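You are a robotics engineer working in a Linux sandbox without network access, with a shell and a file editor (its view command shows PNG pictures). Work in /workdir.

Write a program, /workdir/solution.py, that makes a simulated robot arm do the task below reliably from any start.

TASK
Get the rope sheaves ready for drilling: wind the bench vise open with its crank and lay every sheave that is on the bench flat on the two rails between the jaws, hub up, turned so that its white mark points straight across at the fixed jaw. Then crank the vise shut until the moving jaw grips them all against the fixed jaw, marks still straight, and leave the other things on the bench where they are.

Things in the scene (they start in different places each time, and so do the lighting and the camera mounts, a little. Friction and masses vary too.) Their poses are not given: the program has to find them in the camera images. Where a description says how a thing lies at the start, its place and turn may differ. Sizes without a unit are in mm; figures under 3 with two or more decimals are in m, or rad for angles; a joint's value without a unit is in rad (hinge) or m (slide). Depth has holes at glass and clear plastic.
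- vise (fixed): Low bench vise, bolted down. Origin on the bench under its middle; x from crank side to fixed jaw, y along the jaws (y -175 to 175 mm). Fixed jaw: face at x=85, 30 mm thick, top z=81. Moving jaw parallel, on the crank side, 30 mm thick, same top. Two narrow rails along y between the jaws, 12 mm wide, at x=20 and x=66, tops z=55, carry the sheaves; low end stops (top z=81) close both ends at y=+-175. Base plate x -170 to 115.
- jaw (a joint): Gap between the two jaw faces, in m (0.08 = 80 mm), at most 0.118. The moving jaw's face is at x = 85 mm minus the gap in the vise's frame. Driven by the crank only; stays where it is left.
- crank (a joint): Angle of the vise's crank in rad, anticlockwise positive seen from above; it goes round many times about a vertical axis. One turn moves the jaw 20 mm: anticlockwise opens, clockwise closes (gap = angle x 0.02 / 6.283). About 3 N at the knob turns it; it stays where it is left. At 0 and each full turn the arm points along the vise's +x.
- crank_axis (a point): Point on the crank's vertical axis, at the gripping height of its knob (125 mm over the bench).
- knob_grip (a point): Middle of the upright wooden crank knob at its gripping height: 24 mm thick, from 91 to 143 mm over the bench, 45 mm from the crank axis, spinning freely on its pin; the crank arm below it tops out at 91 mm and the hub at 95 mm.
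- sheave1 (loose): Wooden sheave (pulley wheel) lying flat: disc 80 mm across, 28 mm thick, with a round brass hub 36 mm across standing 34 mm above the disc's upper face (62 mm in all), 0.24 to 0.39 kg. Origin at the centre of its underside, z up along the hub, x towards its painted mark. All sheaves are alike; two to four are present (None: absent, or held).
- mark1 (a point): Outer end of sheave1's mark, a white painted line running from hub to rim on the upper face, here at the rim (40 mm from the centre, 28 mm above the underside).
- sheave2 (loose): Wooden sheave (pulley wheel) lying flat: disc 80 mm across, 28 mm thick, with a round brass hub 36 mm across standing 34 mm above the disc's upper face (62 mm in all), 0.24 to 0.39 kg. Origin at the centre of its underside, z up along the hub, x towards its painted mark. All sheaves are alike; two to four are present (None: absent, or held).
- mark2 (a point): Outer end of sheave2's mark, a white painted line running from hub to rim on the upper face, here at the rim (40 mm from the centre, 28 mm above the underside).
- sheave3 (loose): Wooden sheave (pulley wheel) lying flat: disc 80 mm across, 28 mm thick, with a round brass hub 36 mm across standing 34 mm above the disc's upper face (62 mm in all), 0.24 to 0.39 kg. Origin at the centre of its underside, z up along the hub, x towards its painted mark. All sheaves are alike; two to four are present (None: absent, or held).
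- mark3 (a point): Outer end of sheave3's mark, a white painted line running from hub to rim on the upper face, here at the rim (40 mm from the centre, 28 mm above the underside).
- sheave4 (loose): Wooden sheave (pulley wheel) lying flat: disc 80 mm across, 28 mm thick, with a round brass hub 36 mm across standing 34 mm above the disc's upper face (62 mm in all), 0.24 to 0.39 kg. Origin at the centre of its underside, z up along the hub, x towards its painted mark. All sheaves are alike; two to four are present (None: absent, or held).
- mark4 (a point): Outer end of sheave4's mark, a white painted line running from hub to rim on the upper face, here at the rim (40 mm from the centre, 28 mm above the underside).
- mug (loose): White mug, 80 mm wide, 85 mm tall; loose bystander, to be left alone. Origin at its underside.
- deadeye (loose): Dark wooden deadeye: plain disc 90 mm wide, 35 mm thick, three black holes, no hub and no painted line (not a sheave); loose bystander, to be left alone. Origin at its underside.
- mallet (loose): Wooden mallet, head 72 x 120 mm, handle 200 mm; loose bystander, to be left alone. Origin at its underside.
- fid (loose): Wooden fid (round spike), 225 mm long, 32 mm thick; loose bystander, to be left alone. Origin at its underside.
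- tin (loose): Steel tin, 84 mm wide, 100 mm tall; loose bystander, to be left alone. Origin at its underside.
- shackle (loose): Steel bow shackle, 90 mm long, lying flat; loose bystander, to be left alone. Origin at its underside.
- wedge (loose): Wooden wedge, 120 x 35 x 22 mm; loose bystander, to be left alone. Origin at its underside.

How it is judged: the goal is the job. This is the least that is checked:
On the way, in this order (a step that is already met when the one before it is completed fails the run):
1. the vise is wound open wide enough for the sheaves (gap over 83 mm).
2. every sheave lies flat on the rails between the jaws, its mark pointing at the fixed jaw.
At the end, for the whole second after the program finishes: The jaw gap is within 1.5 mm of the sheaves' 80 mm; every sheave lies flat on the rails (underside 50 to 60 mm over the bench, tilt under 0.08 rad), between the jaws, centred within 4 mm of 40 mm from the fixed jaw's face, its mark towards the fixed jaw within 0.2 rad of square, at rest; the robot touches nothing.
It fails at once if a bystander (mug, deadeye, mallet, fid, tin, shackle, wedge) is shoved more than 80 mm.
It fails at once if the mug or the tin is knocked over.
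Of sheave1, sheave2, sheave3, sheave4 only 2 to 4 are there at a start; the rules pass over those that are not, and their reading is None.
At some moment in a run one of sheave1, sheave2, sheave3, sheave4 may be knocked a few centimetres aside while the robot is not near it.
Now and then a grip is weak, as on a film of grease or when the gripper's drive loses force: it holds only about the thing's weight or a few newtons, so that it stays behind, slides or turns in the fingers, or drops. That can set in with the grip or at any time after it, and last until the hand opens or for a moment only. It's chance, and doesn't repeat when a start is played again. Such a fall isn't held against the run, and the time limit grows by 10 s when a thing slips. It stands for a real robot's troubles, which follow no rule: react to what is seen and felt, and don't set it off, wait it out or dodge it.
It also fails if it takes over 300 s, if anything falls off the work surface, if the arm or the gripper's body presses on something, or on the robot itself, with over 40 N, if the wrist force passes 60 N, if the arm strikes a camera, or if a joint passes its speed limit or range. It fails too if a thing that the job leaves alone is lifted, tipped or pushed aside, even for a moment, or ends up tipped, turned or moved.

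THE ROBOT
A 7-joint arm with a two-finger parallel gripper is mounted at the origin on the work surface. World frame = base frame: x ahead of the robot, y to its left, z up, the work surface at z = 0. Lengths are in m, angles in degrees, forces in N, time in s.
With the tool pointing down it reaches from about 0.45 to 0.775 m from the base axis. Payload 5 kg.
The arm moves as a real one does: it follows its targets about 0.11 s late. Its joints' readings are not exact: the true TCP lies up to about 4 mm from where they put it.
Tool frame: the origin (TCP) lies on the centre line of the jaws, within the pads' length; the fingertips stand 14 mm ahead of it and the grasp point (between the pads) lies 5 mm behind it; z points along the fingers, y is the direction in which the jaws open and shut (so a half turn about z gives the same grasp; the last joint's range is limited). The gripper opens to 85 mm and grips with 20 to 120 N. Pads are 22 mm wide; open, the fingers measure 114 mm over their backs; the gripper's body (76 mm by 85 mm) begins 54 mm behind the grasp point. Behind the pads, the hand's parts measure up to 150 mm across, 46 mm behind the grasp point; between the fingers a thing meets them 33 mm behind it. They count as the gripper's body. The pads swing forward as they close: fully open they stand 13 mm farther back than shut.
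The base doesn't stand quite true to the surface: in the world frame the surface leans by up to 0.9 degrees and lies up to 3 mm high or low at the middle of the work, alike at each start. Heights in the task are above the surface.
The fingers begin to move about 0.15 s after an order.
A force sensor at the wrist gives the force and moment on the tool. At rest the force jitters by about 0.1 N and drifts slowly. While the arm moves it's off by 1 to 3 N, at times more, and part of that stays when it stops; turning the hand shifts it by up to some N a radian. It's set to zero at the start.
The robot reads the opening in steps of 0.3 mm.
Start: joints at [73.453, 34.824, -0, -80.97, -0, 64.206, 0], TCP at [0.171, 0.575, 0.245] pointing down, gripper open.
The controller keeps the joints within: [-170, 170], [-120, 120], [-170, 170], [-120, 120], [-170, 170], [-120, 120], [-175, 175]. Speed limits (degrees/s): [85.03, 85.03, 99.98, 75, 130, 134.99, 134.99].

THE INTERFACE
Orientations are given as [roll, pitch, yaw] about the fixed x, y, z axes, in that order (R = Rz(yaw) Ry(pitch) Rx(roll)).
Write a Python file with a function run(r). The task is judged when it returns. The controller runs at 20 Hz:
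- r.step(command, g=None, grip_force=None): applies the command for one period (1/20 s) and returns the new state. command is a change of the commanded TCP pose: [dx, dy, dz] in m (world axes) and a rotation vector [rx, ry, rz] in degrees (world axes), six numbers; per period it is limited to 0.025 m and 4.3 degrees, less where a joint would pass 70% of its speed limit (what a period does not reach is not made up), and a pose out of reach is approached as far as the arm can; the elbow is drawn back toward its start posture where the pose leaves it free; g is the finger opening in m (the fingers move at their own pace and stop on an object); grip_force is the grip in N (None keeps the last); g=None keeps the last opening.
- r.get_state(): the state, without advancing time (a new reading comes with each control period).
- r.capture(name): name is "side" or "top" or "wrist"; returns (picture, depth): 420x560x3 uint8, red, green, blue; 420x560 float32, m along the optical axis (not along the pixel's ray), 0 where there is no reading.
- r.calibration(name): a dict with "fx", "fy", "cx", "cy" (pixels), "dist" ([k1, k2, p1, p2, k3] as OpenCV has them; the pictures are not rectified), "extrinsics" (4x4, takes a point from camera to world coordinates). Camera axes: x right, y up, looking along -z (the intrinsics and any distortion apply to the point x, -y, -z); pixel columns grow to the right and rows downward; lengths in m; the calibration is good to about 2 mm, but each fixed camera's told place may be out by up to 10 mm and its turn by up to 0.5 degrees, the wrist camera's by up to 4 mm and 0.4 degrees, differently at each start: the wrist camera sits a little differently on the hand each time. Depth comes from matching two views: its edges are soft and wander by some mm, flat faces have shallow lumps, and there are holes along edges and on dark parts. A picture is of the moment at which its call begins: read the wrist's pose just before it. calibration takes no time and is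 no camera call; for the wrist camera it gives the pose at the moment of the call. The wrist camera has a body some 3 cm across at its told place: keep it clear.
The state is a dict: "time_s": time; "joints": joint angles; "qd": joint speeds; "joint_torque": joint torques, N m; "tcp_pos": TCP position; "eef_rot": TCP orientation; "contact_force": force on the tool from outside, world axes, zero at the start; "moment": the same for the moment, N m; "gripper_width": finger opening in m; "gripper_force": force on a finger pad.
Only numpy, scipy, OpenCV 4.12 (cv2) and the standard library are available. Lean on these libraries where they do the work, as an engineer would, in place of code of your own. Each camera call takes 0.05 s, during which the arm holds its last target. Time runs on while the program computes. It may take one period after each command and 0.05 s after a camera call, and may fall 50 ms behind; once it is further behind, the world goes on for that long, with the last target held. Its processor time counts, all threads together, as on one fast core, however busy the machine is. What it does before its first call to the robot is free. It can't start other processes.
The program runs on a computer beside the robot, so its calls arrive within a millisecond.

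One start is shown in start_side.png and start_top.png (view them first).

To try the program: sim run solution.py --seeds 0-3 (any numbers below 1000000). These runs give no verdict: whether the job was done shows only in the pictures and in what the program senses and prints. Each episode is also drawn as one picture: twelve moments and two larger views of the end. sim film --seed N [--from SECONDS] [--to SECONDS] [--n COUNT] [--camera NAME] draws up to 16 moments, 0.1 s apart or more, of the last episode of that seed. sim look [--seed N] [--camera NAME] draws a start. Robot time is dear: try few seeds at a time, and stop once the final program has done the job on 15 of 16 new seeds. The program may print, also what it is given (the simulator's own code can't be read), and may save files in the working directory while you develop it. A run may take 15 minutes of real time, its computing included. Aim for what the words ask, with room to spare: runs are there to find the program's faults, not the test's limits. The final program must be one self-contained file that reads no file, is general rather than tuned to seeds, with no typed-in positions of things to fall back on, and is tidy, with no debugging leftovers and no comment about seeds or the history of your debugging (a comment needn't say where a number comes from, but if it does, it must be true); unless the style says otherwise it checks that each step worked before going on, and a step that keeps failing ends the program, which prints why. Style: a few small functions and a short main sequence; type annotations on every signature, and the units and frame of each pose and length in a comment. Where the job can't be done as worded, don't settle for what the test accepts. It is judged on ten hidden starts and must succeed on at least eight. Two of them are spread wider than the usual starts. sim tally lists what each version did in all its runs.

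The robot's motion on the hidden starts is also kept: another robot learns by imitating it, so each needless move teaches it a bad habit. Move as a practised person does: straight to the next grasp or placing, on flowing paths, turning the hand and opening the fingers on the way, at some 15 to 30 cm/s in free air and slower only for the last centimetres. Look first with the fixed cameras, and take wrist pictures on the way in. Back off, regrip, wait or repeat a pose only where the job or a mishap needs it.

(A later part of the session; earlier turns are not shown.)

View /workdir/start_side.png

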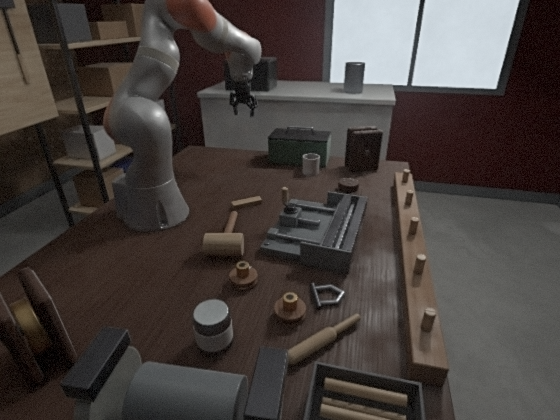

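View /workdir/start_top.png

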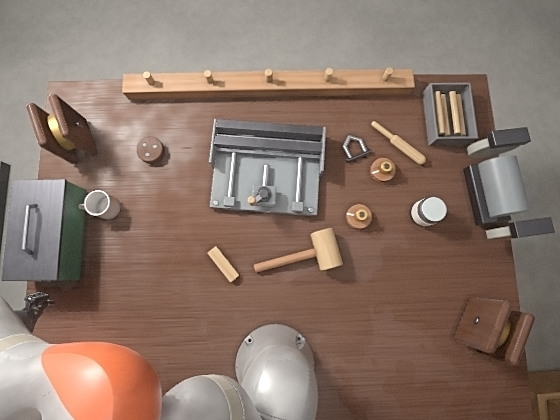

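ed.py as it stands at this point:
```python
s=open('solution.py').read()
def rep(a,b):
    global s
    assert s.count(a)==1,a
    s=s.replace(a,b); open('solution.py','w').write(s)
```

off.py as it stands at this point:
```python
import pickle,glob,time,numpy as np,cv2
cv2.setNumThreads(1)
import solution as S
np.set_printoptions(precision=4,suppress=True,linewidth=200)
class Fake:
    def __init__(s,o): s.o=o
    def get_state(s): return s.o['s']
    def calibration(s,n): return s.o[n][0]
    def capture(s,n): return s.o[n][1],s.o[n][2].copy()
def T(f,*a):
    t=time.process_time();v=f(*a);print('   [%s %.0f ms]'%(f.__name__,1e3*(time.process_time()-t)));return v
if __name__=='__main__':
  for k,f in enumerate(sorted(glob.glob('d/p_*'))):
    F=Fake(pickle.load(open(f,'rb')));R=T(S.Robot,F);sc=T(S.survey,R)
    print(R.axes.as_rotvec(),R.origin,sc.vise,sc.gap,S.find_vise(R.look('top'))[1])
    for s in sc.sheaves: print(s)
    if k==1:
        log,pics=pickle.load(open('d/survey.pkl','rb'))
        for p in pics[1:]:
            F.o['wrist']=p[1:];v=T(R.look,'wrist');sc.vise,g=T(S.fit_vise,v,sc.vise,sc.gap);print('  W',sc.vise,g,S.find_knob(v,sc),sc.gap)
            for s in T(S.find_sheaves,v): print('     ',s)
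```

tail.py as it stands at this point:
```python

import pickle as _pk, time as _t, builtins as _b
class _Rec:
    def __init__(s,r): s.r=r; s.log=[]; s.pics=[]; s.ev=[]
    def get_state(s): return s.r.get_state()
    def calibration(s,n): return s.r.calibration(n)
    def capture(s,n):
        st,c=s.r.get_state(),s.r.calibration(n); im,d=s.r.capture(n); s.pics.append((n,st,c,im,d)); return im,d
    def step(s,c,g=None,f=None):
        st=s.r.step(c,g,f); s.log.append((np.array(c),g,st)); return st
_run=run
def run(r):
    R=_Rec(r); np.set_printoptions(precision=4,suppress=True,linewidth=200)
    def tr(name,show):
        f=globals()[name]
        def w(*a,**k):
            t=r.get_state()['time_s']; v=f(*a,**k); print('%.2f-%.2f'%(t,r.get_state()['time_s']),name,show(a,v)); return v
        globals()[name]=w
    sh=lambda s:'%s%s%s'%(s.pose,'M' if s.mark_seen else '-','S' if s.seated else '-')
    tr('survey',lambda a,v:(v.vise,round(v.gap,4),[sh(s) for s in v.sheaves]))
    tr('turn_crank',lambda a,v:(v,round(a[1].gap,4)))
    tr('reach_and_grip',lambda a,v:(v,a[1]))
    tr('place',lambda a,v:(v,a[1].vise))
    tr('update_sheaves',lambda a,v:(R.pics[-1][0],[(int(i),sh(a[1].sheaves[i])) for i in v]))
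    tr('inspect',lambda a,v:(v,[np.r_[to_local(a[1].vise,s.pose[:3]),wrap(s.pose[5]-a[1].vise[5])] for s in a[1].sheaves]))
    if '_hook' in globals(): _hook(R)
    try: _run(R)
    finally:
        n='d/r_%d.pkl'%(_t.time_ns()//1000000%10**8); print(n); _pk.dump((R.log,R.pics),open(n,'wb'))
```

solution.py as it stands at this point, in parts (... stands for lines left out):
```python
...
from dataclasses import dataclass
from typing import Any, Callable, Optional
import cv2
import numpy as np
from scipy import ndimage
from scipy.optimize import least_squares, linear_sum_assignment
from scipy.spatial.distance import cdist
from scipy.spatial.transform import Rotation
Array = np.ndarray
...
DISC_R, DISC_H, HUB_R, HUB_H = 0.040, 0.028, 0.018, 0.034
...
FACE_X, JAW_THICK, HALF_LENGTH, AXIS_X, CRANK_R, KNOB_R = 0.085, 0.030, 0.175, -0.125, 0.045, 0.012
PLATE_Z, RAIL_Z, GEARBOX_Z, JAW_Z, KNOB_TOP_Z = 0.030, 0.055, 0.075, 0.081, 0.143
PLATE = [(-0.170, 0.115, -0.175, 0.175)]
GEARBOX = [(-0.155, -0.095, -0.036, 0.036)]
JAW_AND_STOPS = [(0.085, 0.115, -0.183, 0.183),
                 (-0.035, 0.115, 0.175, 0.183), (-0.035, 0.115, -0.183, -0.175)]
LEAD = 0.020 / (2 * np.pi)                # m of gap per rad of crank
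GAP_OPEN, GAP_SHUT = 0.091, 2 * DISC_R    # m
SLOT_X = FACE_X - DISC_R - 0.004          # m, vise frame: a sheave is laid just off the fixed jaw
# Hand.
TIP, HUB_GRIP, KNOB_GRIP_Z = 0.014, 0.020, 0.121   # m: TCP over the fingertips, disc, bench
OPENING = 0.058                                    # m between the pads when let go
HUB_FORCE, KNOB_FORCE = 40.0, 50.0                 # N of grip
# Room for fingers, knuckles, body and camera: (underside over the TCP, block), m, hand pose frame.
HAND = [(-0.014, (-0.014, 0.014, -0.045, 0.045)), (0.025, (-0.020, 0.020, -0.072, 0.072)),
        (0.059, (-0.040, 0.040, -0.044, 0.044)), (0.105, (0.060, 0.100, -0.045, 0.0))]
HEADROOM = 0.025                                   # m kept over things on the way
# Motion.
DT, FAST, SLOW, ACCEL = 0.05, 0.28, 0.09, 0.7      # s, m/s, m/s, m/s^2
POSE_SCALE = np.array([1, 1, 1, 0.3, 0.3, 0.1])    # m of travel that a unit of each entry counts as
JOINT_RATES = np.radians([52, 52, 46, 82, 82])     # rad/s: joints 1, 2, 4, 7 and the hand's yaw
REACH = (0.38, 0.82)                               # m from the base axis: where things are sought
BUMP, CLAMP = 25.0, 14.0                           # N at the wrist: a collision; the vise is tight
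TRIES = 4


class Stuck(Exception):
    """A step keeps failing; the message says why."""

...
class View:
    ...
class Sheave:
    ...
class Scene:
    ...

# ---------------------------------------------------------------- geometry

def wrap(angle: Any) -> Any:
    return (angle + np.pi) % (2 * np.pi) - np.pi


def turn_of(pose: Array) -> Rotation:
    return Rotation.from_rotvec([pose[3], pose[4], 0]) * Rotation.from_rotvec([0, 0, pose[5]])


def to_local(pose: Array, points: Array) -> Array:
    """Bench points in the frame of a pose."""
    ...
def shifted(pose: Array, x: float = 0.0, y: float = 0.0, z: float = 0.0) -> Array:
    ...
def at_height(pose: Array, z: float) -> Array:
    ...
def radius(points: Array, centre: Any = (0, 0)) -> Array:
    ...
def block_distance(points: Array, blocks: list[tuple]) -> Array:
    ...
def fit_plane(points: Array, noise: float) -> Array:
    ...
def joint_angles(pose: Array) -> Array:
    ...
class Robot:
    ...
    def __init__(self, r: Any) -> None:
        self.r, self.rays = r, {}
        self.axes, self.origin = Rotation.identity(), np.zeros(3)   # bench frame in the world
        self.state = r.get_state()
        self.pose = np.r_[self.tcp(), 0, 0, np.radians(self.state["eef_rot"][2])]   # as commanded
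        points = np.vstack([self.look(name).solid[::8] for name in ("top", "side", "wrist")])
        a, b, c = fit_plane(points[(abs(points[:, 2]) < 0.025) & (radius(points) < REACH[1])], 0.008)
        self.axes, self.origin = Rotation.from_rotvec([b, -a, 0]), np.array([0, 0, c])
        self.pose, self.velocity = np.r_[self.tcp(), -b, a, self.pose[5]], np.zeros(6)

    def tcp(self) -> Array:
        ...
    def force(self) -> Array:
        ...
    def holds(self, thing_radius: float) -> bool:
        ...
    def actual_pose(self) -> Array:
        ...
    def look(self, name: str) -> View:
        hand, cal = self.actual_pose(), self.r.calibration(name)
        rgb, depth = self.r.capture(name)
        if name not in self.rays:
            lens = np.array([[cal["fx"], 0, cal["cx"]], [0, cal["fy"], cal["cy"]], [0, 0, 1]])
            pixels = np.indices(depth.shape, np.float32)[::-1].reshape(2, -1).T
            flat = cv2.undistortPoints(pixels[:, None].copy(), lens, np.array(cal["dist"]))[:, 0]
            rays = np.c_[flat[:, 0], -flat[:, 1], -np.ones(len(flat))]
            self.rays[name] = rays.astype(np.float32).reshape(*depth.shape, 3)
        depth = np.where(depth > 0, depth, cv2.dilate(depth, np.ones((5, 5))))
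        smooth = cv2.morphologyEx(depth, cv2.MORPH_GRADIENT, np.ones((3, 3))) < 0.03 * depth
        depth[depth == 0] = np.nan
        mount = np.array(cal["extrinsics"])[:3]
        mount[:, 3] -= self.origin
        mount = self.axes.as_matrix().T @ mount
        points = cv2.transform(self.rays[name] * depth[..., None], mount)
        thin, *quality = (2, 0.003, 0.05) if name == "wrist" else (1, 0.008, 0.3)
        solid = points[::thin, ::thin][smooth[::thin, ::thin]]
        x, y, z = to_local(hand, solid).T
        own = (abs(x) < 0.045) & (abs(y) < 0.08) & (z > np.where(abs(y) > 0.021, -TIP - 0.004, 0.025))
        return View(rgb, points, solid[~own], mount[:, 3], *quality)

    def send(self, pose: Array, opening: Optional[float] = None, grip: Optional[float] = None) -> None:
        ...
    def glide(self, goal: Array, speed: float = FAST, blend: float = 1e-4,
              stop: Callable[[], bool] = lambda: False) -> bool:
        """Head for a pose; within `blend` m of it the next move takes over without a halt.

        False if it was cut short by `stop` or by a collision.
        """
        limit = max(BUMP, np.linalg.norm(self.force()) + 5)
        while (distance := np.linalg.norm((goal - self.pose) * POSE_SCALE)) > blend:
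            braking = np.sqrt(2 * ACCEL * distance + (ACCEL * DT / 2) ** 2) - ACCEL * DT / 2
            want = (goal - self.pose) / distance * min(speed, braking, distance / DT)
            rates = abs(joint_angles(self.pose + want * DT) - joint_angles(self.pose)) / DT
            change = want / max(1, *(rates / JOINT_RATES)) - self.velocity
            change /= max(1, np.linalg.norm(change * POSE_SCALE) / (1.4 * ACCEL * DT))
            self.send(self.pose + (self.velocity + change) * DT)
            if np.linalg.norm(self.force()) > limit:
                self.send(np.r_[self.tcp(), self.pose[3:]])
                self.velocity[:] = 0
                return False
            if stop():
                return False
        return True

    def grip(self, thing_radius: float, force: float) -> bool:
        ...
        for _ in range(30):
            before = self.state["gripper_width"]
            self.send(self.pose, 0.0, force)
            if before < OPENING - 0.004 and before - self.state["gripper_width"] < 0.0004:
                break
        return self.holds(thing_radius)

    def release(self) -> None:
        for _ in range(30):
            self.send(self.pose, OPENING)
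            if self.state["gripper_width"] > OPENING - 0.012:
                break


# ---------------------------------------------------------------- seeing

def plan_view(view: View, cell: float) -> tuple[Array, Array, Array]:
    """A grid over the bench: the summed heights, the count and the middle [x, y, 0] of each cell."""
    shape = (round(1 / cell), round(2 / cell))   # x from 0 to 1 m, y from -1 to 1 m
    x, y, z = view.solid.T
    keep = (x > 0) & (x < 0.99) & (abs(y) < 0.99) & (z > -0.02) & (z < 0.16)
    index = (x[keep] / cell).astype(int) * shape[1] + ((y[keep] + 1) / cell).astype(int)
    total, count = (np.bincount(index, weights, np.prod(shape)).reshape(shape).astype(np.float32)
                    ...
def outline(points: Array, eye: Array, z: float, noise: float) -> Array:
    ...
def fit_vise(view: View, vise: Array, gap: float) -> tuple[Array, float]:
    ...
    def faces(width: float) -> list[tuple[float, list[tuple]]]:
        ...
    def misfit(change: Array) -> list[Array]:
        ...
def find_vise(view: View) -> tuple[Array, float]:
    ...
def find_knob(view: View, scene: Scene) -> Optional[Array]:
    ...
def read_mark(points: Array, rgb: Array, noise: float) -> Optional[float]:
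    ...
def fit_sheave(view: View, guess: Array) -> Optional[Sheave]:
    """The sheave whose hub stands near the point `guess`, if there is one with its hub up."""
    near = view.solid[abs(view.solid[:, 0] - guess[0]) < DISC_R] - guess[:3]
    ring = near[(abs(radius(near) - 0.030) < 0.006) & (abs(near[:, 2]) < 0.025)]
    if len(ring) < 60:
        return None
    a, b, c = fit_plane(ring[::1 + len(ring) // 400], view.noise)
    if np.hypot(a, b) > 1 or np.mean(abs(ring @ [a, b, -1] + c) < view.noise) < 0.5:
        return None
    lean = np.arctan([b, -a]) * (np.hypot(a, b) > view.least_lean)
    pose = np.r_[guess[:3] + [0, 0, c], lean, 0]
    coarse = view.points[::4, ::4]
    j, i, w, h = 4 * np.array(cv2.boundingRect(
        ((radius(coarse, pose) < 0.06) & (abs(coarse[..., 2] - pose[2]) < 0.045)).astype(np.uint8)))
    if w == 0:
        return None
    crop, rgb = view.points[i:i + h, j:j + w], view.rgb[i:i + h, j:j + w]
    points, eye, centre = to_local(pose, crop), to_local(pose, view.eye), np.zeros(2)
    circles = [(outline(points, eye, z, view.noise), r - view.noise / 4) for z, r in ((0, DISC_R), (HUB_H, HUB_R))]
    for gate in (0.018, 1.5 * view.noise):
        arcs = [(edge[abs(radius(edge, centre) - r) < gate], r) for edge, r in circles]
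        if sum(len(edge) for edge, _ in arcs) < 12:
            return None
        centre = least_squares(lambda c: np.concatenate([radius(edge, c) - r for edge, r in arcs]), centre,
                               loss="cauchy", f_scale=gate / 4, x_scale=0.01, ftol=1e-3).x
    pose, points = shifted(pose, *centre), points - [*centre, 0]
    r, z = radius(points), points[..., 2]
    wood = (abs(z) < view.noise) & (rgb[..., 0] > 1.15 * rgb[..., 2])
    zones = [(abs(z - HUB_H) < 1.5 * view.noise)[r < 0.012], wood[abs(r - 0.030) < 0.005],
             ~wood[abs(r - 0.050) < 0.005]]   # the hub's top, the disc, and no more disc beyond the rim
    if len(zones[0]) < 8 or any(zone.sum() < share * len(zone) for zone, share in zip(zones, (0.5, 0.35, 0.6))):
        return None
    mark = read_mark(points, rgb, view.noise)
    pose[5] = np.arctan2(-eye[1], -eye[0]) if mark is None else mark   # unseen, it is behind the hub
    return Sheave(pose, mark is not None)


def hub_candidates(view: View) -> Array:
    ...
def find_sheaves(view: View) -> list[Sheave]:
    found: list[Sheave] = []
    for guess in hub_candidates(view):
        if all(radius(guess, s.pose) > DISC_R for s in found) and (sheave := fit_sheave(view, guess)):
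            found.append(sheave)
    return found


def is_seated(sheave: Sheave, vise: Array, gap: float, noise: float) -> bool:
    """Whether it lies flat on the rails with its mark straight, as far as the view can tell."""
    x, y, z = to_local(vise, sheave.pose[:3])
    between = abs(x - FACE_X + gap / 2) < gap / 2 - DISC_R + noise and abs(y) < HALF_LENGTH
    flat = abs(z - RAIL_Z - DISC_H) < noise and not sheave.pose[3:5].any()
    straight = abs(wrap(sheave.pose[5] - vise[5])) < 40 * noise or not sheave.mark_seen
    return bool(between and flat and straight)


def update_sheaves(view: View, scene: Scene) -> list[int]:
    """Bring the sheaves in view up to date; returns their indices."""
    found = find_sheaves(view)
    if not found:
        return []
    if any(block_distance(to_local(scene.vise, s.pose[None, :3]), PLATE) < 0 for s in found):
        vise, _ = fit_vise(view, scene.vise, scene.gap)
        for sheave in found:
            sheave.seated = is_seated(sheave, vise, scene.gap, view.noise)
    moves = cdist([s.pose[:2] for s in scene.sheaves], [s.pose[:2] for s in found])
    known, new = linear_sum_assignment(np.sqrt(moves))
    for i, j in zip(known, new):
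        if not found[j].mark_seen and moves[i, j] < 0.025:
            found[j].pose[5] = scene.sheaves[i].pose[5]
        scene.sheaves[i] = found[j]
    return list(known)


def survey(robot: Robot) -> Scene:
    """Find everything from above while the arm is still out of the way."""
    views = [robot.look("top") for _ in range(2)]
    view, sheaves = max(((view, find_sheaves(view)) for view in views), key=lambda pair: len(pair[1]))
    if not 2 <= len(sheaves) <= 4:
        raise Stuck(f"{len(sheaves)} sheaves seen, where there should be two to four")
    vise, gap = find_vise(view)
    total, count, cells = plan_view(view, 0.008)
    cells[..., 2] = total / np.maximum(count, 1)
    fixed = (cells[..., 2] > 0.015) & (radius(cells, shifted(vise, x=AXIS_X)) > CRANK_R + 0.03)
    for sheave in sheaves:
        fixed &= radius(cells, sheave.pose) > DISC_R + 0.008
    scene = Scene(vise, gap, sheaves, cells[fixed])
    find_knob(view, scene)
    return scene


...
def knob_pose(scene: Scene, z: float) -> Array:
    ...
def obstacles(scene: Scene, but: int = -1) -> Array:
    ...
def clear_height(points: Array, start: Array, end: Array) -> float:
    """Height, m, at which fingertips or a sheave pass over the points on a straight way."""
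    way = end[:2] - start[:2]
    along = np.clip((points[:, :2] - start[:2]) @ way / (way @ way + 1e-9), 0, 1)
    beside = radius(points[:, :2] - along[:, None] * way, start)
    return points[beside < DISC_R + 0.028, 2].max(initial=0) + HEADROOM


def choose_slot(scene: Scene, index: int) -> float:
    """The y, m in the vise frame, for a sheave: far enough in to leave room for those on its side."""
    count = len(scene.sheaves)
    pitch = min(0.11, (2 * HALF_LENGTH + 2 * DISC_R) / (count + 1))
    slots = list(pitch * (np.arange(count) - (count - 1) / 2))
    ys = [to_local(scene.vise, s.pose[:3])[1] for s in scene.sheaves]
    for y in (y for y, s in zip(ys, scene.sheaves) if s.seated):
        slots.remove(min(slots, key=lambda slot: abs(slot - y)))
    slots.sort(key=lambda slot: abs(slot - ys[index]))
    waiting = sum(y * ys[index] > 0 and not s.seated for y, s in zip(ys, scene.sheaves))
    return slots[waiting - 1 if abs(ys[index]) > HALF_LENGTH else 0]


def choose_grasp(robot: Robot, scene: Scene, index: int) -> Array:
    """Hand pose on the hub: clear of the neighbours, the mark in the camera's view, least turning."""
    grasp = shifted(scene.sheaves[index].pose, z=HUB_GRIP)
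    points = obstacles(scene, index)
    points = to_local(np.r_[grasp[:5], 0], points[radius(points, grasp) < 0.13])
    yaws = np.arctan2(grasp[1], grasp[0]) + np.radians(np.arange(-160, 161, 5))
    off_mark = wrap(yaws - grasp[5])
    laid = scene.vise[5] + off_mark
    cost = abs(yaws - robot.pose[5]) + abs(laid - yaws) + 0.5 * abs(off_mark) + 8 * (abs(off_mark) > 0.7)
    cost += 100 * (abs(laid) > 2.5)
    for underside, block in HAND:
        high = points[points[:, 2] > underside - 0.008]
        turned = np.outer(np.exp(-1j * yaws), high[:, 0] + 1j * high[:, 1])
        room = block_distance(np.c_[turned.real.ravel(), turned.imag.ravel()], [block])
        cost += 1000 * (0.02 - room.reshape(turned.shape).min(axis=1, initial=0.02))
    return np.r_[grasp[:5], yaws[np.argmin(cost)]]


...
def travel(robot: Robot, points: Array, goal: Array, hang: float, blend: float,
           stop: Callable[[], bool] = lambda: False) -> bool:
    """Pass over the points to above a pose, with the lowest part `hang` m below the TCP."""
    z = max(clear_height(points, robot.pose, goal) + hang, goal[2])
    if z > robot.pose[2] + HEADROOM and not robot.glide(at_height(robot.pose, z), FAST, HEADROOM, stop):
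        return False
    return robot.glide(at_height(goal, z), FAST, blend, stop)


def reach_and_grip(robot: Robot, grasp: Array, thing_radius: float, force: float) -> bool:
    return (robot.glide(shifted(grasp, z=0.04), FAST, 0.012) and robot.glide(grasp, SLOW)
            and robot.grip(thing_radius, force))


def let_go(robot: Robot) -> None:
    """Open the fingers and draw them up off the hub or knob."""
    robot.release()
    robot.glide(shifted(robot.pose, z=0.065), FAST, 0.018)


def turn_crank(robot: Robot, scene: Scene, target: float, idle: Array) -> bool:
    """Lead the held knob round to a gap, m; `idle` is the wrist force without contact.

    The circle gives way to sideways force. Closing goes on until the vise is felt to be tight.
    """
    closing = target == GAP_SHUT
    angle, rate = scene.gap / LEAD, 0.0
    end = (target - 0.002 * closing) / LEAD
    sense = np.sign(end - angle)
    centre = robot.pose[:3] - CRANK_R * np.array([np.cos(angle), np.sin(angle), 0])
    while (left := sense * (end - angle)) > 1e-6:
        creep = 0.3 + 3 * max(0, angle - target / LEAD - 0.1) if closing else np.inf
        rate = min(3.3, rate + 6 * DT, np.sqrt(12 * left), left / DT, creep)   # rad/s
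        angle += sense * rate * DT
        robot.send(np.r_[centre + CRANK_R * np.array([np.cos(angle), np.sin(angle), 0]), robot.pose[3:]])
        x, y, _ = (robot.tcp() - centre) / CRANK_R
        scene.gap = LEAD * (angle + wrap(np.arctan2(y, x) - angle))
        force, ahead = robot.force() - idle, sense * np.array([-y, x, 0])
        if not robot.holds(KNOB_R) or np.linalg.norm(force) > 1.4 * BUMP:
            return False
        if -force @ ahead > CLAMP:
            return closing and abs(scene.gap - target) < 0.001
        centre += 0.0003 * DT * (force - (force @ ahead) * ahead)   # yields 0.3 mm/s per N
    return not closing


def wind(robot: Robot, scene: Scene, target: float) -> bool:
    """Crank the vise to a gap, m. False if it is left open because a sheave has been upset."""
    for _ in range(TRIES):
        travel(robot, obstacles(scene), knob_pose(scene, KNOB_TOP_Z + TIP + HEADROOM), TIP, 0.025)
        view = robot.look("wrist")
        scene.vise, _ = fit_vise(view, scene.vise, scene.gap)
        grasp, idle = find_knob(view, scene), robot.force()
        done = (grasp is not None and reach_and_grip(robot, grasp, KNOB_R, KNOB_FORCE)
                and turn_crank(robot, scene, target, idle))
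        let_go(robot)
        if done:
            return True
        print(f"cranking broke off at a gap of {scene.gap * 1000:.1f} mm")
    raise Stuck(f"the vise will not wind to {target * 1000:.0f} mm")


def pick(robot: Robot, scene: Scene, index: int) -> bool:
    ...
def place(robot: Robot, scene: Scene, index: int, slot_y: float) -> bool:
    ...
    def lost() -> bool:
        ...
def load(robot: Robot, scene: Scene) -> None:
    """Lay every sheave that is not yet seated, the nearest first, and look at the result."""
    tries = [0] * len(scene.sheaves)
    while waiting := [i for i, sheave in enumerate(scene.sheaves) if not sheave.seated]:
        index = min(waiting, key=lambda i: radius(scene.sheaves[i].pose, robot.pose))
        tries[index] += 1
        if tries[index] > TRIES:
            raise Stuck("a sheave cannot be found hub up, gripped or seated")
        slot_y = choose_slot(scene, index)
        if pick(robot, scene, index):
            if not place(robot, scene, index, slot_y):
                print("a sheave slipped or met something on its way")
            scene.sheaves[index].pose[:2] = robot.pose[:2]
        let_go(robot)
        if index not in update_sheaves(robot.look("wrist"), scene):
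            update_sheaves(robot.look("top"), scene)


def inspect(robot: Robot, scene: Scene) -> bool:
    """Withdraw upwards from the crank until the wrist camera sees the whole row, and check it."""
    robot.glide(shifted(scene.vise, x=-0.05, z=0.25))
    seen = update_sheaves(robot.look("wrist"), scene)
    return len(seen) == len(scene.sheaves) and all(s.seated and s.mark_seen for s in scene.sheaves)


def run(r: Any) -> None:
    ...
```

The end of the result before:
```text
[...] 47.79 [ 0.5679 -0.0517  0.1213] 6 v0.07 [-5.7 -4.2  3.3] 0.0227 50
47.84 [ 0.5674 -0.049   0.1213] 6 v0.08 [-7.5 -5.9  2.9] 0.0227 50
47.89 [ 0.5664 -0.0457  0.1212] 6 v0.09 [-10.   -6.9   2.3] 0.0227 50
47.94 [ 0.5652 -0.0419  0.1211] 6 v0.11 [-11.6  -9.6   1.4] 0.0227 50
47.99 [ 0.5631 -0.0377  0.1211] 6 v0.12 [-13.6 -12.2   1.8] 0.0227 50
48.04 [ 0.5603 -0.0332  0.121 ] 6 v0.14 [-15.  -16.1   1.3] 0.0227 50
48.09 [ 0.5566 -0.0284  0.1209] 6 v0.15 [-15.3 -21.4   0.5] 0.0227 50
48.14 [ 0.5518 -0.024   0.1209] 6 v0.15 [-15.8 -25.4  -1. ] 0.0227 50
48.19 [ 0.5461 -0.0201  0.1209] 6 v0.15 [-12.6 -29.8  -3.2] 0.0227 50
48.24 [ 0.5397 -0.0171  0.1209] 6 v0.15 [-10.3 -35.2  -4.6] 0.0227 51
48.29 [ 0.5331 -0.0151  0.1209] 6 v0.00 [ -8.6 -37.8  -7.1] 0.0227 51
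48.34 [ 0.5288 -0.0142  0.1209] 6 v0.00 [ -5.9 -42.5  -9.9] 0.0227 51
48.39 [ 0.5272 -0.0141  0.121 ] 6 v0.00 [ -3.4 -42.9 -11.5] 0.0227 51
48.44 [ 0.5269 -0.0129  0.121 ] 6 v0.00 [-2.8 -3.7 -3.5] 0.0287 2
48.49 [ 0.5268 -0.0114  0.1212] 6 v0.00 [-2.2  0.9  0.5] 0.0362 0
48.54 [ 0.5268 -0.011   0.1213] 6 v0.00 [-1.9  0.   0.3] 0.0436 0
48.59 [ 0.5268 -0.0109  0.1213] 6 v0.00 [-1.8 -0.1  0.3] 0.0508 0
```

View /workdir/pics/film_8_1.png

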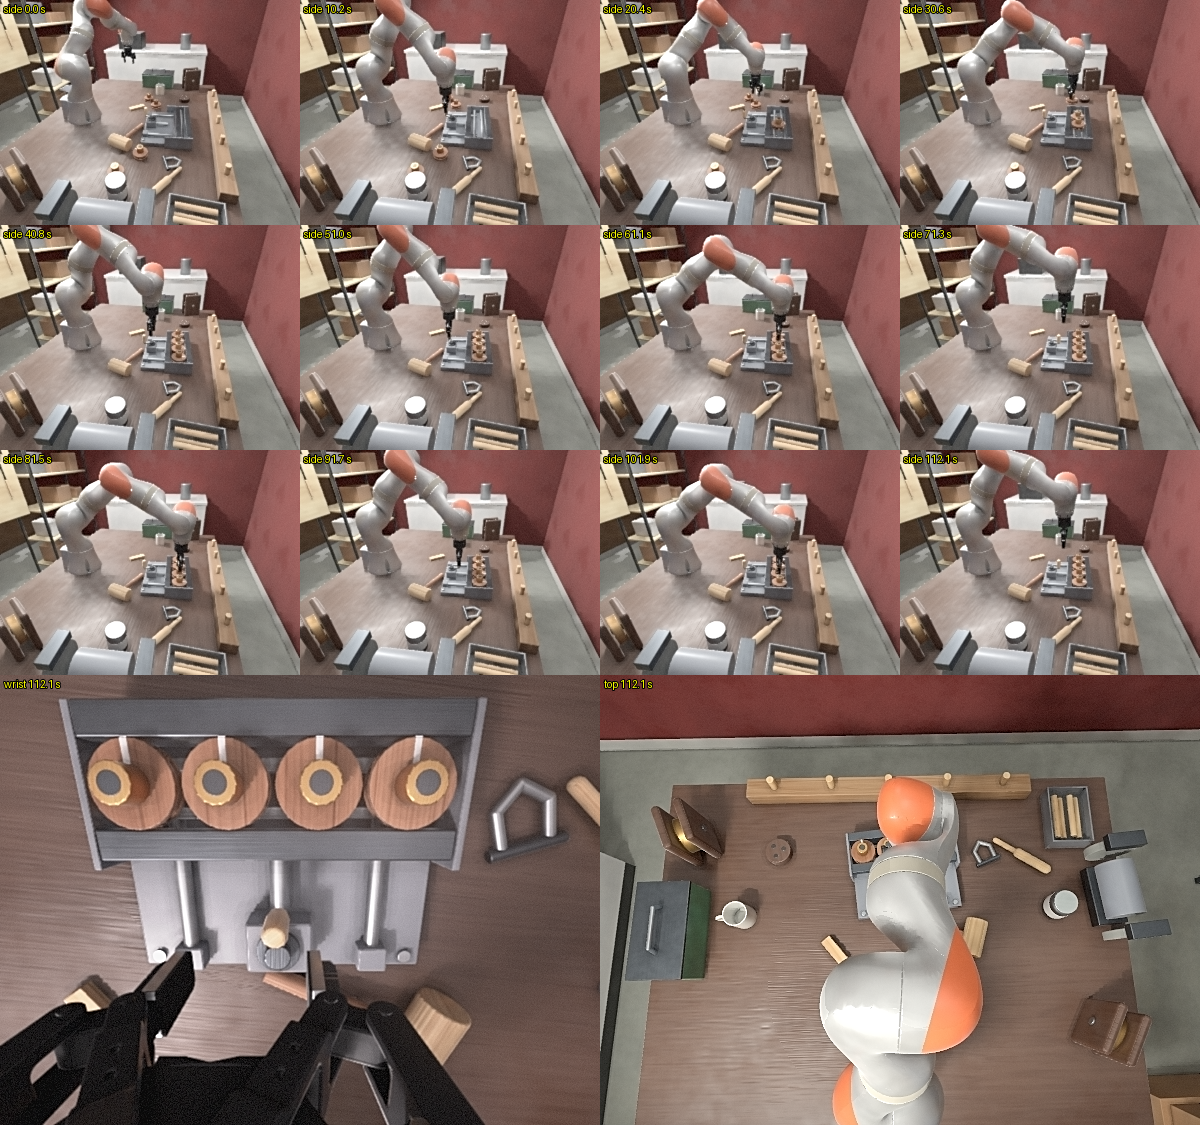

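```bash
cd /workdir; cp solution.py v0.py; python3 - <<'E'
from ed import rep
rep("""    circles = [(outline(points, eye, z, view.noise), r - view.noise / 4) for z, r in ((0, DISC_R), (HUB_H, HUB_R))]
    for gate in (0.018, 1.5 * view.noise):
        arcs = [(edge[abs(radius(edge, centre) - r) < gate], r) for edge, r in circles]
        if sum(len(edge) for edge, _ in arcs) < 12:
            return None
        centre = least_squares(lambda c: np.concatenate([radius(edge, c) - r for edge, r in arcs]), centre,
                               loss="cauchy", f_scale=gate / 4, x_scale=0.01, ftol=1e-3).x
""","""    edge = outline(points, eye, HUB_H, view.noise)
    for gate in (0.018, 1.5 * view.noise):
        arc = edge[abs(radius(edge, centre) - HUB_R) < gate]
        if len(arc) < 8:
            return None
        centre = least_squares(lambda c: radius(arc, c) - HUB_R + view.noise / 4, centre,
                               loss="cauchy", f_scale=gate / 3, x_scale=0.01, ftol=1e-3).x
""")
rep("""    centre = robot.pose[:3] - CRANK_R * np.array([np.cos(angle), np.sin(angle), 0])
""","""    centre = robot.pose[:3] - CRANK_R * heading(scene.vise[5] + angle)
""")
rep("""        robot.send(np.r_[centre + CRANK_R * np.array([np.cos(angle), np.sin(angle), 0]), robot.pose[3:]])
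""","""        swing = CRANK_R * (1 + 0.002 * rate**2)   # a little wide, as the lagging arm cuts the curve
        robot.send(np.r_[centre + swing * heading(scene.vise[5] + angle), robot.pose[3:]])
""")
rep("wrap(np.arctan2(y, x) - angle))","wrap(np.arctan2(y, x) - scene.vise[5] - angle))")
rep("np.linalg.norm(force) > 1.4 * BUMP","np.linalg.norm(force) > 1.2 * BUMP")
rep("def turn_of(","""def heading(angle: float) -> Array:
    return np.array([np.cos(angle), np.sin(angle), 0])


def turn_of(""")
rep("x=-0.05, z=0.25","x=-0.04, z=0.25")
E
sed -i "s/_pk.dump((R.log,R.pics)/_pk.dump((R.log,R.pics[:3]+R.pics[3:][-34:])/" tail.py
cat > off2.py <<'E'
from off import *
import sys,v0
log,pics=pickle.load(open(sys.argv[1],'rb'))
for M in (v0,S):
    F=Fake({'s':pics[0][1],**{p[0]:p[2:] for p in pics[:3]}});R=M.Robot(F);sc=M.survey(R);sc.gap=.091
    print([s.pose[[0,1,5]] for s in sc.sheaves])
    for i,p in enumerate(pics):
        if i<5 or i>32 or p[0]!='wrist':continue
        F.o['wrist']=p[2:];F.o['s']=p[1];R.pose[3:5]=0;v=R.look('wrist');t=p[1]['time_s']
        sc.vise,g=M.fit_vise(v,sc.vise,.028 if t<4 else .08 if 45<t<47 else .091)
        f=lambda s:np.r_[M.to_local(sc.vise,s.pose[:3])[:2]*1000,M.wrap(s.pose[5]-sc.vise[5])].round(2)
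        if p[1]['gripper_width']<.04:
            h=R.actual_pose();s=M.fit_sheave(v,M.shifted(h,z=-.02));print(i,'%.1f held'%t,s and (M.to_local(h,s.pose[:3])*1000).round(1),s and s.mark_seen,round(g,4))
        else: print(i,'%.1f'%t,round(g,4),*[f(s) for s in M.find_sheaves(v)])
I=[pics[i][3][...,::-1] for i in (5,6,7,8,13,14)]
cv2.imwrite('m.png',np.vstack([np.hstack(I[:3]),np.hstack(I[3:])]))
E
python3 off2.py d/r1.pkl
```

View /workdir/m.png

```text
[array([0.3927, 0.3652, 1.2751]), array([ 0.4301, -0.4456,  1.9375]), array([ 0.4825,  0.2576, -2.7178]), array([ 0.5105, -0.3007,  2.5378])]
5 2.9 0.028
6 12.7 0.0897 [-157.83 -248.85    2.5 ]
7 16.9 held None None 0.0902
8 18.2 0.0904 [ 40.75 -39.72   0.  ]
9 19.9 0.0908 [-198.26  420.7     1.72] [-125.74  301.4    -2.91]
10 24.3 held None None 0.0902
11 25.6 0.0908 [39.48 45.6   0.02]
12 27.2 0.091 [-196.69  421.95    1.25]
13 30.8 held [  1.    2.4 -19.8] True 0.0903
14 32.1 0.0904 [ 40.39 129.63   0.  ] [39.8  45.06  0.03] [ 41.17 -39.65   0.01]
15 34.4 0.091 [-256.97 -387.79    1.88]
16 38.2 held None None 0.0894
17 39.6 0.0906 [  41.44 -126.26   -0.01]
18 40.9 0.0905
19 45.8 0.0791 [ 47.42 129.96  -0.02] [47.21 45.22  0.02] [ 49.19 -39.65   0.01] [  46.35 -126.14   -0.02]
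20 46.2 0.0795 [ 51.32 134.66  -0.18] [45.9  44.84  0.03] [ 46.11 -39.82   0.01] [  45.67 -126.31   -0.02]
21 48.9 0.085
22 51.5 0.0868
23 55.4 0.09 [ 47.57 -39.31  -0.  ] [52.14 47.49 -0.07] [  52.14 -128.01    0.04]
24 57.0 held None None 0.0907
25 58.4 0.0909 [51.58 47.01 -0.04] [ 38.58 -40.79   0.  ] [  45.37 -126.36   -0.01]
26 58.8 0.0904 [ 46.45 129.87  -0.01] [45.55 45.28  0.01] [ 39.29 -40.82   0.  ] [  46.45 -126.81   -0.  ]
27 60.4 held None None 0.0908
28 61.8 0.0907 [40.94 45.63  0.02] [ 55.85 138.74  -0.34] [ 38.66 -40.62   0.01] [  45.27 -126.2    -0.01]
29 62.2 0.0906 [40.96 45.72  0.01] [ 47.71 130.61  -0.03] [ 38.64 -40.51   0.  ] [  46.47 -126.41   -0.  ]
30 63.8 held None None 0.0908
31 65.2 0.0908 [ 38.43 131.67   0.03] [40.69 45.68  0.01] [ 38.82 -40.61   0.01]
32 66.3 0.0913
[array([0.3928, 0.3636, 1.3054]), array([ 0.4311, -0.4457,  1.9681]), array([ 0.4803,  0.2544, -2.8069]), array([ 0.5079, -0.2945,  2.6841])]
5 2.9 0.028
6 12.7 0.0897 [-157.87 -248.18    2.52]
7 16.9 held None None 0.0902
8 18.2 0.0904 [ 40.98 -39.75   0.01]
9 19.9 0.0908 [-198.86  420.64    1.72] [-126.24  301.     -2.92]
10 24.3 held None None 0.0902
11 25.6 0.0908 [39.83 45.86  0.02]
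12 27.2 0.091 [-196.69  421.83    1.25]
13 30.8 held [  1.    2.8 -19.8] True 0.0903
14 32.1 0.0904 [ 40.67 129.49   0.  ] [39.96 45.16  0.03] [ 41.   -39.48   0.01]
15 34.4 0.091 [-257.15 -387.19    1.88]
16 38.2 held None None 0.0894
17 39.6 0.0906 [  41.71 -126.43   -0.01]
18 40.9 0.0905
19 45.8 0.0791 [ 45.51 129.69  -0.  ] [45.3  45.18  0.02] [ 45.51 -39.79   0.01] [  45.43 -125.68   -0.03]
20 46.2 0.0795 [ 45.56 128.97   0.02] [45.15 44.88  0.03] [ 45.19 -39.31  -0.01] [  44.66 -126.17   -0.02]
21 48.9 0.085
22 51.5 0.0868
23 55.4 0.09 [ 45.62 129.88  -0.01] [ 45.48 -39.29  -0.  ] [45.49 45.22  0.02] [  45.58 -125.75   -0.03]
24 57.0 held None None 0.0907
25 58.4 0.0909 [44.6  45.18  0.02] [ 38.8  -40.73   0.  ] [  45.2  -126.22   -0.02]
26 58.8 0.0904 [ 44.9  129.3    0.01] [45.43 45.21  0.02] [ 39.21 -40.63  -0.01] [  45.54 -126.38   -0.01]
27 60.4 held None None 0.0908
28 61.8 0.0907 [41.25 45.56  0.02] [ 44.83 129.73   0.  ] [ 38.86 -40.46   0.  ] [  44.87 -125.97   -0.01]
29 62.2 0.0906 [40.98 45.81  0.01] [ 44.81 129.87  -0.  ] [ 38.89 -40.42   0.  ] [  44.96 -126.5     0.  ]
30 63.8 held None None 0.0908
31 65.2 0.0908 [ 38.67 131.6    0.04] [40.88 45.81  0.01] [ 38.73 -40.57   0.01]
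32 66.3 0.0913
```

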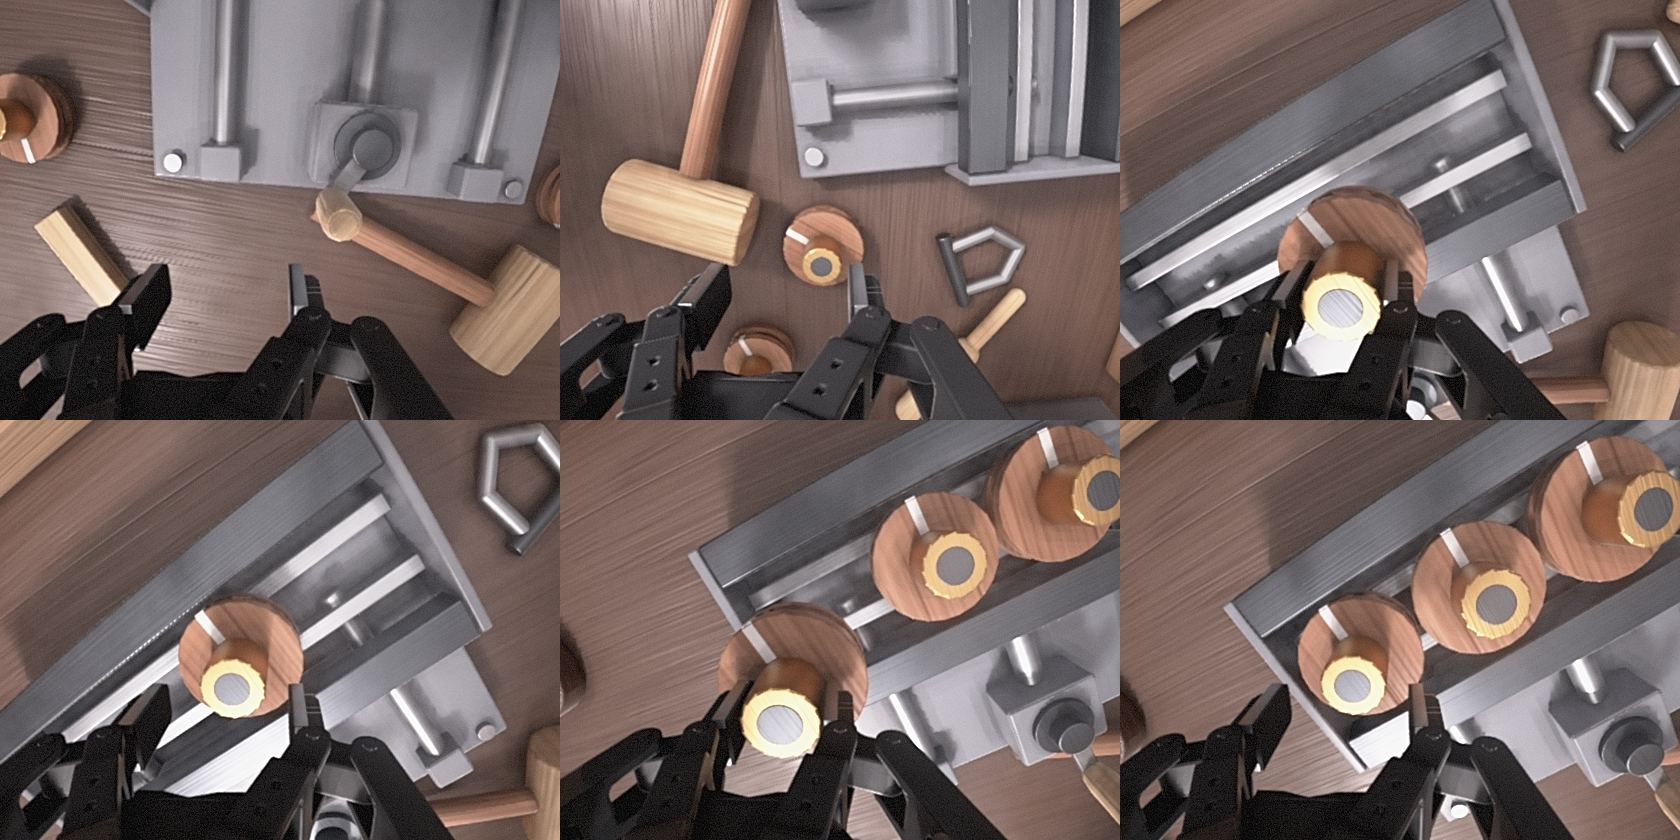

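```bash
cd /workdir; python3 - <<'E'
import ed
from ed import rep
def between(a,b,new):
    s=ed.s;i=s.index(a);j=s.index(b,i) if b else len(s);rep(s[i:j],new)
rep("wood[abs(r - 0.030) < 0.005],","wood[(abs(r - 0.030) < 0.005) & (z < view.noise)],")
rep("(0.5, 0.35, 0.6)","(0.5, 0.4, 0.6)")
rep("HUB_FORCE, KNOB_FORCE = 40.0, 50.0","HUB_FORCE, KNOB_FORCE = 28.0, 50.0")
rep("0.05, 0.28, 0.09, 0.7 ","0.05, 0.28, 0.10, 0.7 ")
rep("BUMP, CLAMP = 25.0, 14.0                           # N at the wrist: a collision; the vise is tight",
    "TOUCH, CLAMP, BUMP = 8.0, 14.0, 25.0               # N at the wrist: contact, vise tight, collision")
rep("""        self.r, self.rays = r, {}
""","""        self.r, self.rays = r, {}
        self.top_shift = np.zeros(3)   # m, brings the top camera's points onto the wrist camera's
""")
rep("        points = cv2.transform(","""        mount[:, 3] += self.top_shift * (name == "top")
        points = cv2.transform(""")
rep("""    straight = abs(wrap(sheave.pose[5] - vise[5])) < 40 * noise or not sheave.mark_seen
""","""    straight = sheave.mark_seen and abs(wrap(sheave.pose[5] - vise[5])) < 0.12
""")
rep("gap: float, noise: float) -> bool:","gap: float) -> bool:")
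rep("straight, as far as the view can tell.","straight.")
rep("DISC_R + noise and","DISC_R + 0.003 and")
rep("DISC_H) < noise and","DISC_H) < 0.003 and")
between("def update_sheaves","def survey",'''def update_sheaves(robot: Robot, scene: Scene, camera: str) -> list[int]:
    """Bring the sheaves in a camera's view up to date; returns their indices.

    The coarse top camera only reports sheaves that have moved; the wrist camera judges the seating.
    """
    view = robot.look(camera)
    found = find_sheaves(view)
    if not found:
        return []
    in_vise = any(block_distance(to_local(scene.vise, s.pose[None, :3]), PLATE) < 0 for s in found)
    vise = fit_vise(view, scene.vise, scene.gap)[0] if in_vise and camera == "wrist" else None
    moves = cdist([s.pose[:2] for s in scene.sheaves], [s.pose[:2] for s in found])
    known, new = linear_sum_assignment(np.sqrt(moves))
    for i, j in zip(known, new):
        old, sheave, stayed = scene.sheaves[i], found[j], moves[i, j] < 0.015
        if stayed and old.mark_seen and not sheave.mark_seen:
            sheave.pose[5], sheave.mark_seen = old.pose[5], True
        if camera == "wrist" or not (stayed and old.mark_seen):
            sheave.seated = vise is not None and is_seated(sheave, vise, scene.gap)
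            scene.sheaves[i] = sheave
    return list(known)


''')
between("def choose_slot","def choose_grasp",'''def row_places(scene: Scene) -> Array:
    """Each sheave's y, m in the vise frame."""
    return np.array([to_local(scene.vise, s.pose[:3])[1] for s in scene.sheaves])


def free_slots(scene: Scene) -> Array:
    """The y, m in the vise frame, of the open slots. A sheave that takes up two is to be laid again."""
    count, ys = len(scene.sheaves), row_places(scene)
    pitch = min(0.11, 2 * (HALF_LENGTH + DISC_R) / (count + 1))
    slots = pitch * (np.arange(count) - (count - 1) / 2)
    covered = abs(ys[:, None] - slots) < 2 * DISC_R + 0.001
    if not all(s.seated for s in scene.sheaves):
        for sheave, cover in zip(scene.sheaves, covered):
            sheave.seated &= bool(cover.sum() < 2)
    return slots[~covered[[s.seated for s in scene.sheaves]].any(axis=0)]


def choose_next(robot: Robot, scene: Scene) -> tuple[int, float]:
    """The next sheave, and its y in the vise (m): far enough in to leave room for those on its side."""
    slots, ys = free_slots(scene), row_places(scene)
    outside = abs(ys) > HALF_LENGTH
    waiting = [i for i, sheave in enumerate(scene.sheaves) if not sheave.seated]
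    index = min(waiting, key=lambda i: (outside[i], radius(scene.sheaves[i].pose, robot.pose)))
    behind = sum(ys[i] * ys[index] > 0 for i in waiting if i != index) * outside[index]
    return index, sorted(slots, key=lambda slot: abs(slot - ys[index]))[behind]


def room_near(scene: Scene, index: int, slot_y: float) -> Optional[float]:
    """The y, m in the vise frame, closest to a slot at which a sheave fits between the others."""
    others = to_local(scene.vise, np.array([s.pose[:3] for i, s in enumerate(scene.sheaves) if i != index]))
    ys = [y for y in slot_y + np.arange(-40, 41) * 0.001 if abs(y) < HALF_LENGTH - DISC_R - 0.002
          and radius(others, (SLOT_X, y)).min() > 2 * DISC_R + 0.0025]
    return min(ys, key=lambda y: abs(y - slot_y), default=None)


''')
rep("points[radius(points, grasp) < 0.13])","points[(radius(points, grasp) > DISC_R) & (radius(points, grasp) < 0.13)])")
between("    if z > robot.pose[2] + HEADROOM","        return False","""    rise = z - robot.pose[2]
    if rise > 0.02 and not robot.glide(at_height(robot.pose, z), FAST, min(HEADROOM, rise / 2), stop):
""")
between("def wind(",None,'''def wind(robot: Robot, scene: Scene, target: float) -> None:
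    """Crank the vise to a gap, m, sighting the knob on the way in and gripping anew if it is lost."""
    for _ in range(TRIES):
        over = knob_pose(scene, KNOB_TOP_Z + TIP + HEADROOM)
        for blend in SIGHTINGS:
            travel(robot, obstacles(scene), over, TIP, blend)
            view = robot.look("wrist")
            realign(robot, scene, view)
            if (grasp := find_knob(view, scene)) is not None:
                break
        idle = robot.force()
        done = (grasp is not None and reach_and_grip(robot, grasp, KNOB_R, KNOB_FORCE)
                and turn_crank(robot, scene, target, idle))
        let_go(robot)
        find_knob(robot.look("wrist"), scene)
        if done and abs(scene.gap - target) < 0.0012:
            return
        print(f"cranking broke off at a gap of {scene.gap * 1000:.1f} mm")
    raise Stuck(f"the vise will not wind to {target * 1000:.0f} mm")


def pick(robot: Robot, scene: Scene, index: int) -> bool:
    """Go for a sheave, sighting it again on the way in, and grip its hub."""
    over = shifted(choose_grasp(robot, scene, index), z=0.07)
    for blend in SIGHTINGS:
        travel(robot, obstacles(scene), over, TIP, blend)
        if index in update_sheaves(robot, scene, "wrist"):
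            return reach_and_grip(robot, choose_grasp(robot, scene, index), HUB_R, HUB_FORCE)
    return False


def set_down(robot: Robot, goal: Array) -> bool:
    """Lower the held sheave to a hand pose, stopping if it lands early; False if it was lost."""
    if robot.glide(shifted(goal, z=JAW_Z - RAIL_Z + 0.006), FAST, 0.004, lambda: not robot.holds(HUB_R)):
        landed = robot.force()[2] + TOUCH
        robot.glide(goal, 0.7 * SLOW, stop=lambda: robot.force()[2] > landed or not robot.holds(HUB_R))
    return robot.holds(HUB_R)


def aim(robot: Robot, scene: Scene, index: int, slot_y: float, off_mark: float) -> Optional[Array]:
    """Hand pose that seats the held sheave, from one picture of it and the jaws; None without room.

    `off_mark`, rad, is the hand's yaw less the mark's as it was when gripped.
    """
    hand, view = robot.actual_pose(), robot.look("wrist")
    scene.vise, _ = fit_vise(view, scene.vise, scene.gap)
    expected = shifted(hand, z=-HUB_GRIP)
    held = fit_sheave(view, expected) or Sheave(expected, False)
    for other in find_sheaves(view):
        nearest = min(scene.sheaves, key=lambda s: radius(s.pose, other.pose))
        if nearest.seated and radius(other.pose, hand) > HUB_R:
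            nearest.pose[:2] = other.pose[:2]
    if (y := room_near(scene, index, slot_y)) is None:
        return None
    seat = shifted(scene.vise, SLOT_X, y, RAIL_Z + DISC_H)
    seat[5] += wrap(hand[5] - held.pose[5]) if held.mark_seen else off_mark
    seat[5] = np.clip(seat[5], -MAX_YAW, MAX_YAW)
    return shifted(seat, *-to_local(hand, held.pose[:3]))


def place(robot: Robot, scene: Scene, index: int, slot_y: float) -> None:
    """Carry the held sheave to its slot and set it on the rails, or back if the way is blocked."""
    def carry(goal: Array) -> bool:
        return travel(robot, obstacles(scene, index), goal, HUB_GRIP + DISC_H, 0.01,
                      lambda: not robot.holds(HUB_R))

    sheave, start = scene.sheaves[index], robot.pose
    sheave.seated, off_mark = False, wrap(start[5] - sheave.pose[5])
    over = shifted(scene.vise, SLOT_X, slot_y) + [0, 0, 0, 0, 0, off_mark]
    if carry(over) and (goal := aim(robot, scene, index, slot_y, off_mark)) is not None:
        set_down(robot, goal)
        sheave.pose[5] = scene.vise[5]
    elif robot.holds(HUB_R) and carry(start):
        print("the way to a slot is blocked: putting the sheave back")
        set_down(robot, start)
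    sheave.pose[:2] = robot.pose[:2]
    if not robot.holds(HUB_R):
        print("a sheave slipped out of the fingers")
        sheave.mark_seen = False


def search(robot: Robot, scene: Scene, index: int) -> None:
    """Look for a missing sheave from high over where it was last, from one side and then the other."""
    for side in (-0.05, 0.05):
        last = np.r_[scene.sheaves[index].pose[:2], 0.26, 0, 0, robot.pose[5]]
        travel(robot, obstacles(scene), shifted(last, -0.04, side), TIP, 0.005)
        if any(index in update_sheaves(robot, scene, camera) for camera in ("wrist", "top")):
            return
    raise Stuck("a sheave is out of sight or no longer lies hub up")


def load(robot: Robot, scene: Scene) -> None:
    """Lay every sheave that is not yet seated, and look at each on leaving it."""
    tries = [0] * len(scene.sheaves)
    while not all(sheave.seated for sheave in scene.sheaves):
        index, slot_y = choose_next(robot, scene)
        tries[index] += 1
        if tries[index] > TRIES:
            raise Stuck("a sheave cannot be gripped or seated")
        if pick(robot, scene, index):
            place(robot, scene, index, slot_y)
        let_go(robot, scene)
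        if index not in update_sheaves(robot, scene, "wrist"):
            search(robot, scene, index)


def inspect(robot: Robot, scene: Scene) -> bool:
    """Withdraw upwards from the crank until the wrist camera sees the whole row, and check it."""
    robot.glide(shifted(scene.vise, x=-0.04, z=0.25))
    for index in set(range(len(scene.sheaves))) - set(update_sheaves(robot, scene, "wrist")):
        search(robot, scene, index)
    return all(sheave.seated for sheave in scene.sheaves)


def run(r: Any) -> None:
    robot = Robot(r)
    try:
        scene = survey(robot)
        robot.send(robot.pose, OPENING)
        for _ in range(3):
            wind(robot, scene, GAP_OPEN)
            load(robot, scene)
            wind(robot, scene, GAP_SHUT)
            if inspect(robot, scene):
                print(f"done: {len(scene.sheaves)} sheaves clamped, gap {scene.gap * 1000:.1f} mm")
                return
        raise Stuck("the sheaves do not stay seated when the vise shuts")
    except Stuck as why:
        print(f"stopped: {why}")
''')
rep("        let_go(robot)\n","        let_go(robot, scene)\n")
between("def let_go","def turn_crank",'''def let_go(robot: Robot, scene: Scene) -> None:
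    """Open the fingers, glancing over the bench while they start, and draw them up and clear."""
    robot.send(robot.pose, OPENING)
    update_sheaves(robot, scene, "top")
    for _ in range(30):
        robot.send(robot.pose)
        if robot.state["gripper_width"] > OPENING - 0.012:
            break
    robot.glide(shifted(robot.pose, z=0.065), FAST, 0.018)


''')
between("\n    def release","\n\n# ---------------------------------------------------------------- seeing","")
rep("def survey(",'''def realign(robot: Robot, scene: Scene, view: View) -> None:
    """Refit the vise in a wrist view. The first such fit shows how far the top camera is out."""
    before, scene.vise = scene.vise, fit_vise(view, scene.vise, scene.gap)[0]
    if not robot.top_shift.any():
        robot.top_shift = scene.vise[:3] - before[:3]
        scene.clutter += robot.top_shift
        for sheave in scene.sheaves:
            sheave.pose[:3] += robot.top_shift


def survey(''')
rep("TRIES = 4","""MAX_YAW = 2.5                                      # rad, of the hand over the vise
SIGHTINGS = (0.025, 0.001)                         # m short of a hover pose: first and second look
TRIES = 5""")
rep("abs(laid) > 2.5","abs(laid) > MAX_YAW")
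rep("def set_down(robot: Robot, goal: Array) -> bool:","def set_down(robot: Robot, goal: Array) -> None:")
rep("lands early; False if it was lost.","lands early or is lost.")
rep("not robot.holds(HUB_R))\n    return robot.holds(HUB_R)\n","not robot.holds(HUB_R))\n")
E
sed -i 's/for M in (v0,S)/for M in (S,)/' off2.py; python3 off2.py d/r1.pkl | grep held; python3 off.py | grep -c '^Sheave'
sed -i "s/tr('update_sheaves'.*/tr('update_sheaves',lambda a,v:(a[2],[(int(i),sh(a[1].sheaves[i])) if a[2]=='wrist' else int(i) for i in v]))/" tail.py
```

```text
7 16.9 held [ -1.    2.6 -20.2] True 0.0902
10 24.3 held [  0.3   2.5 -20.2] False 0.0902
13 30.8 held [  1.    2.8 -19.8] True 0.0903
16 38.2 held [  0.2   3.  -20.5] True 0.0894
24 57.0 held [ -1.7   3.1 -19.9] True 0.0907
27 60.4 held [ -0.    2.7 -20.1] False 0.0908
30 63.8 held [ -2.3   3.  -20.1] True 0.0908
19
```

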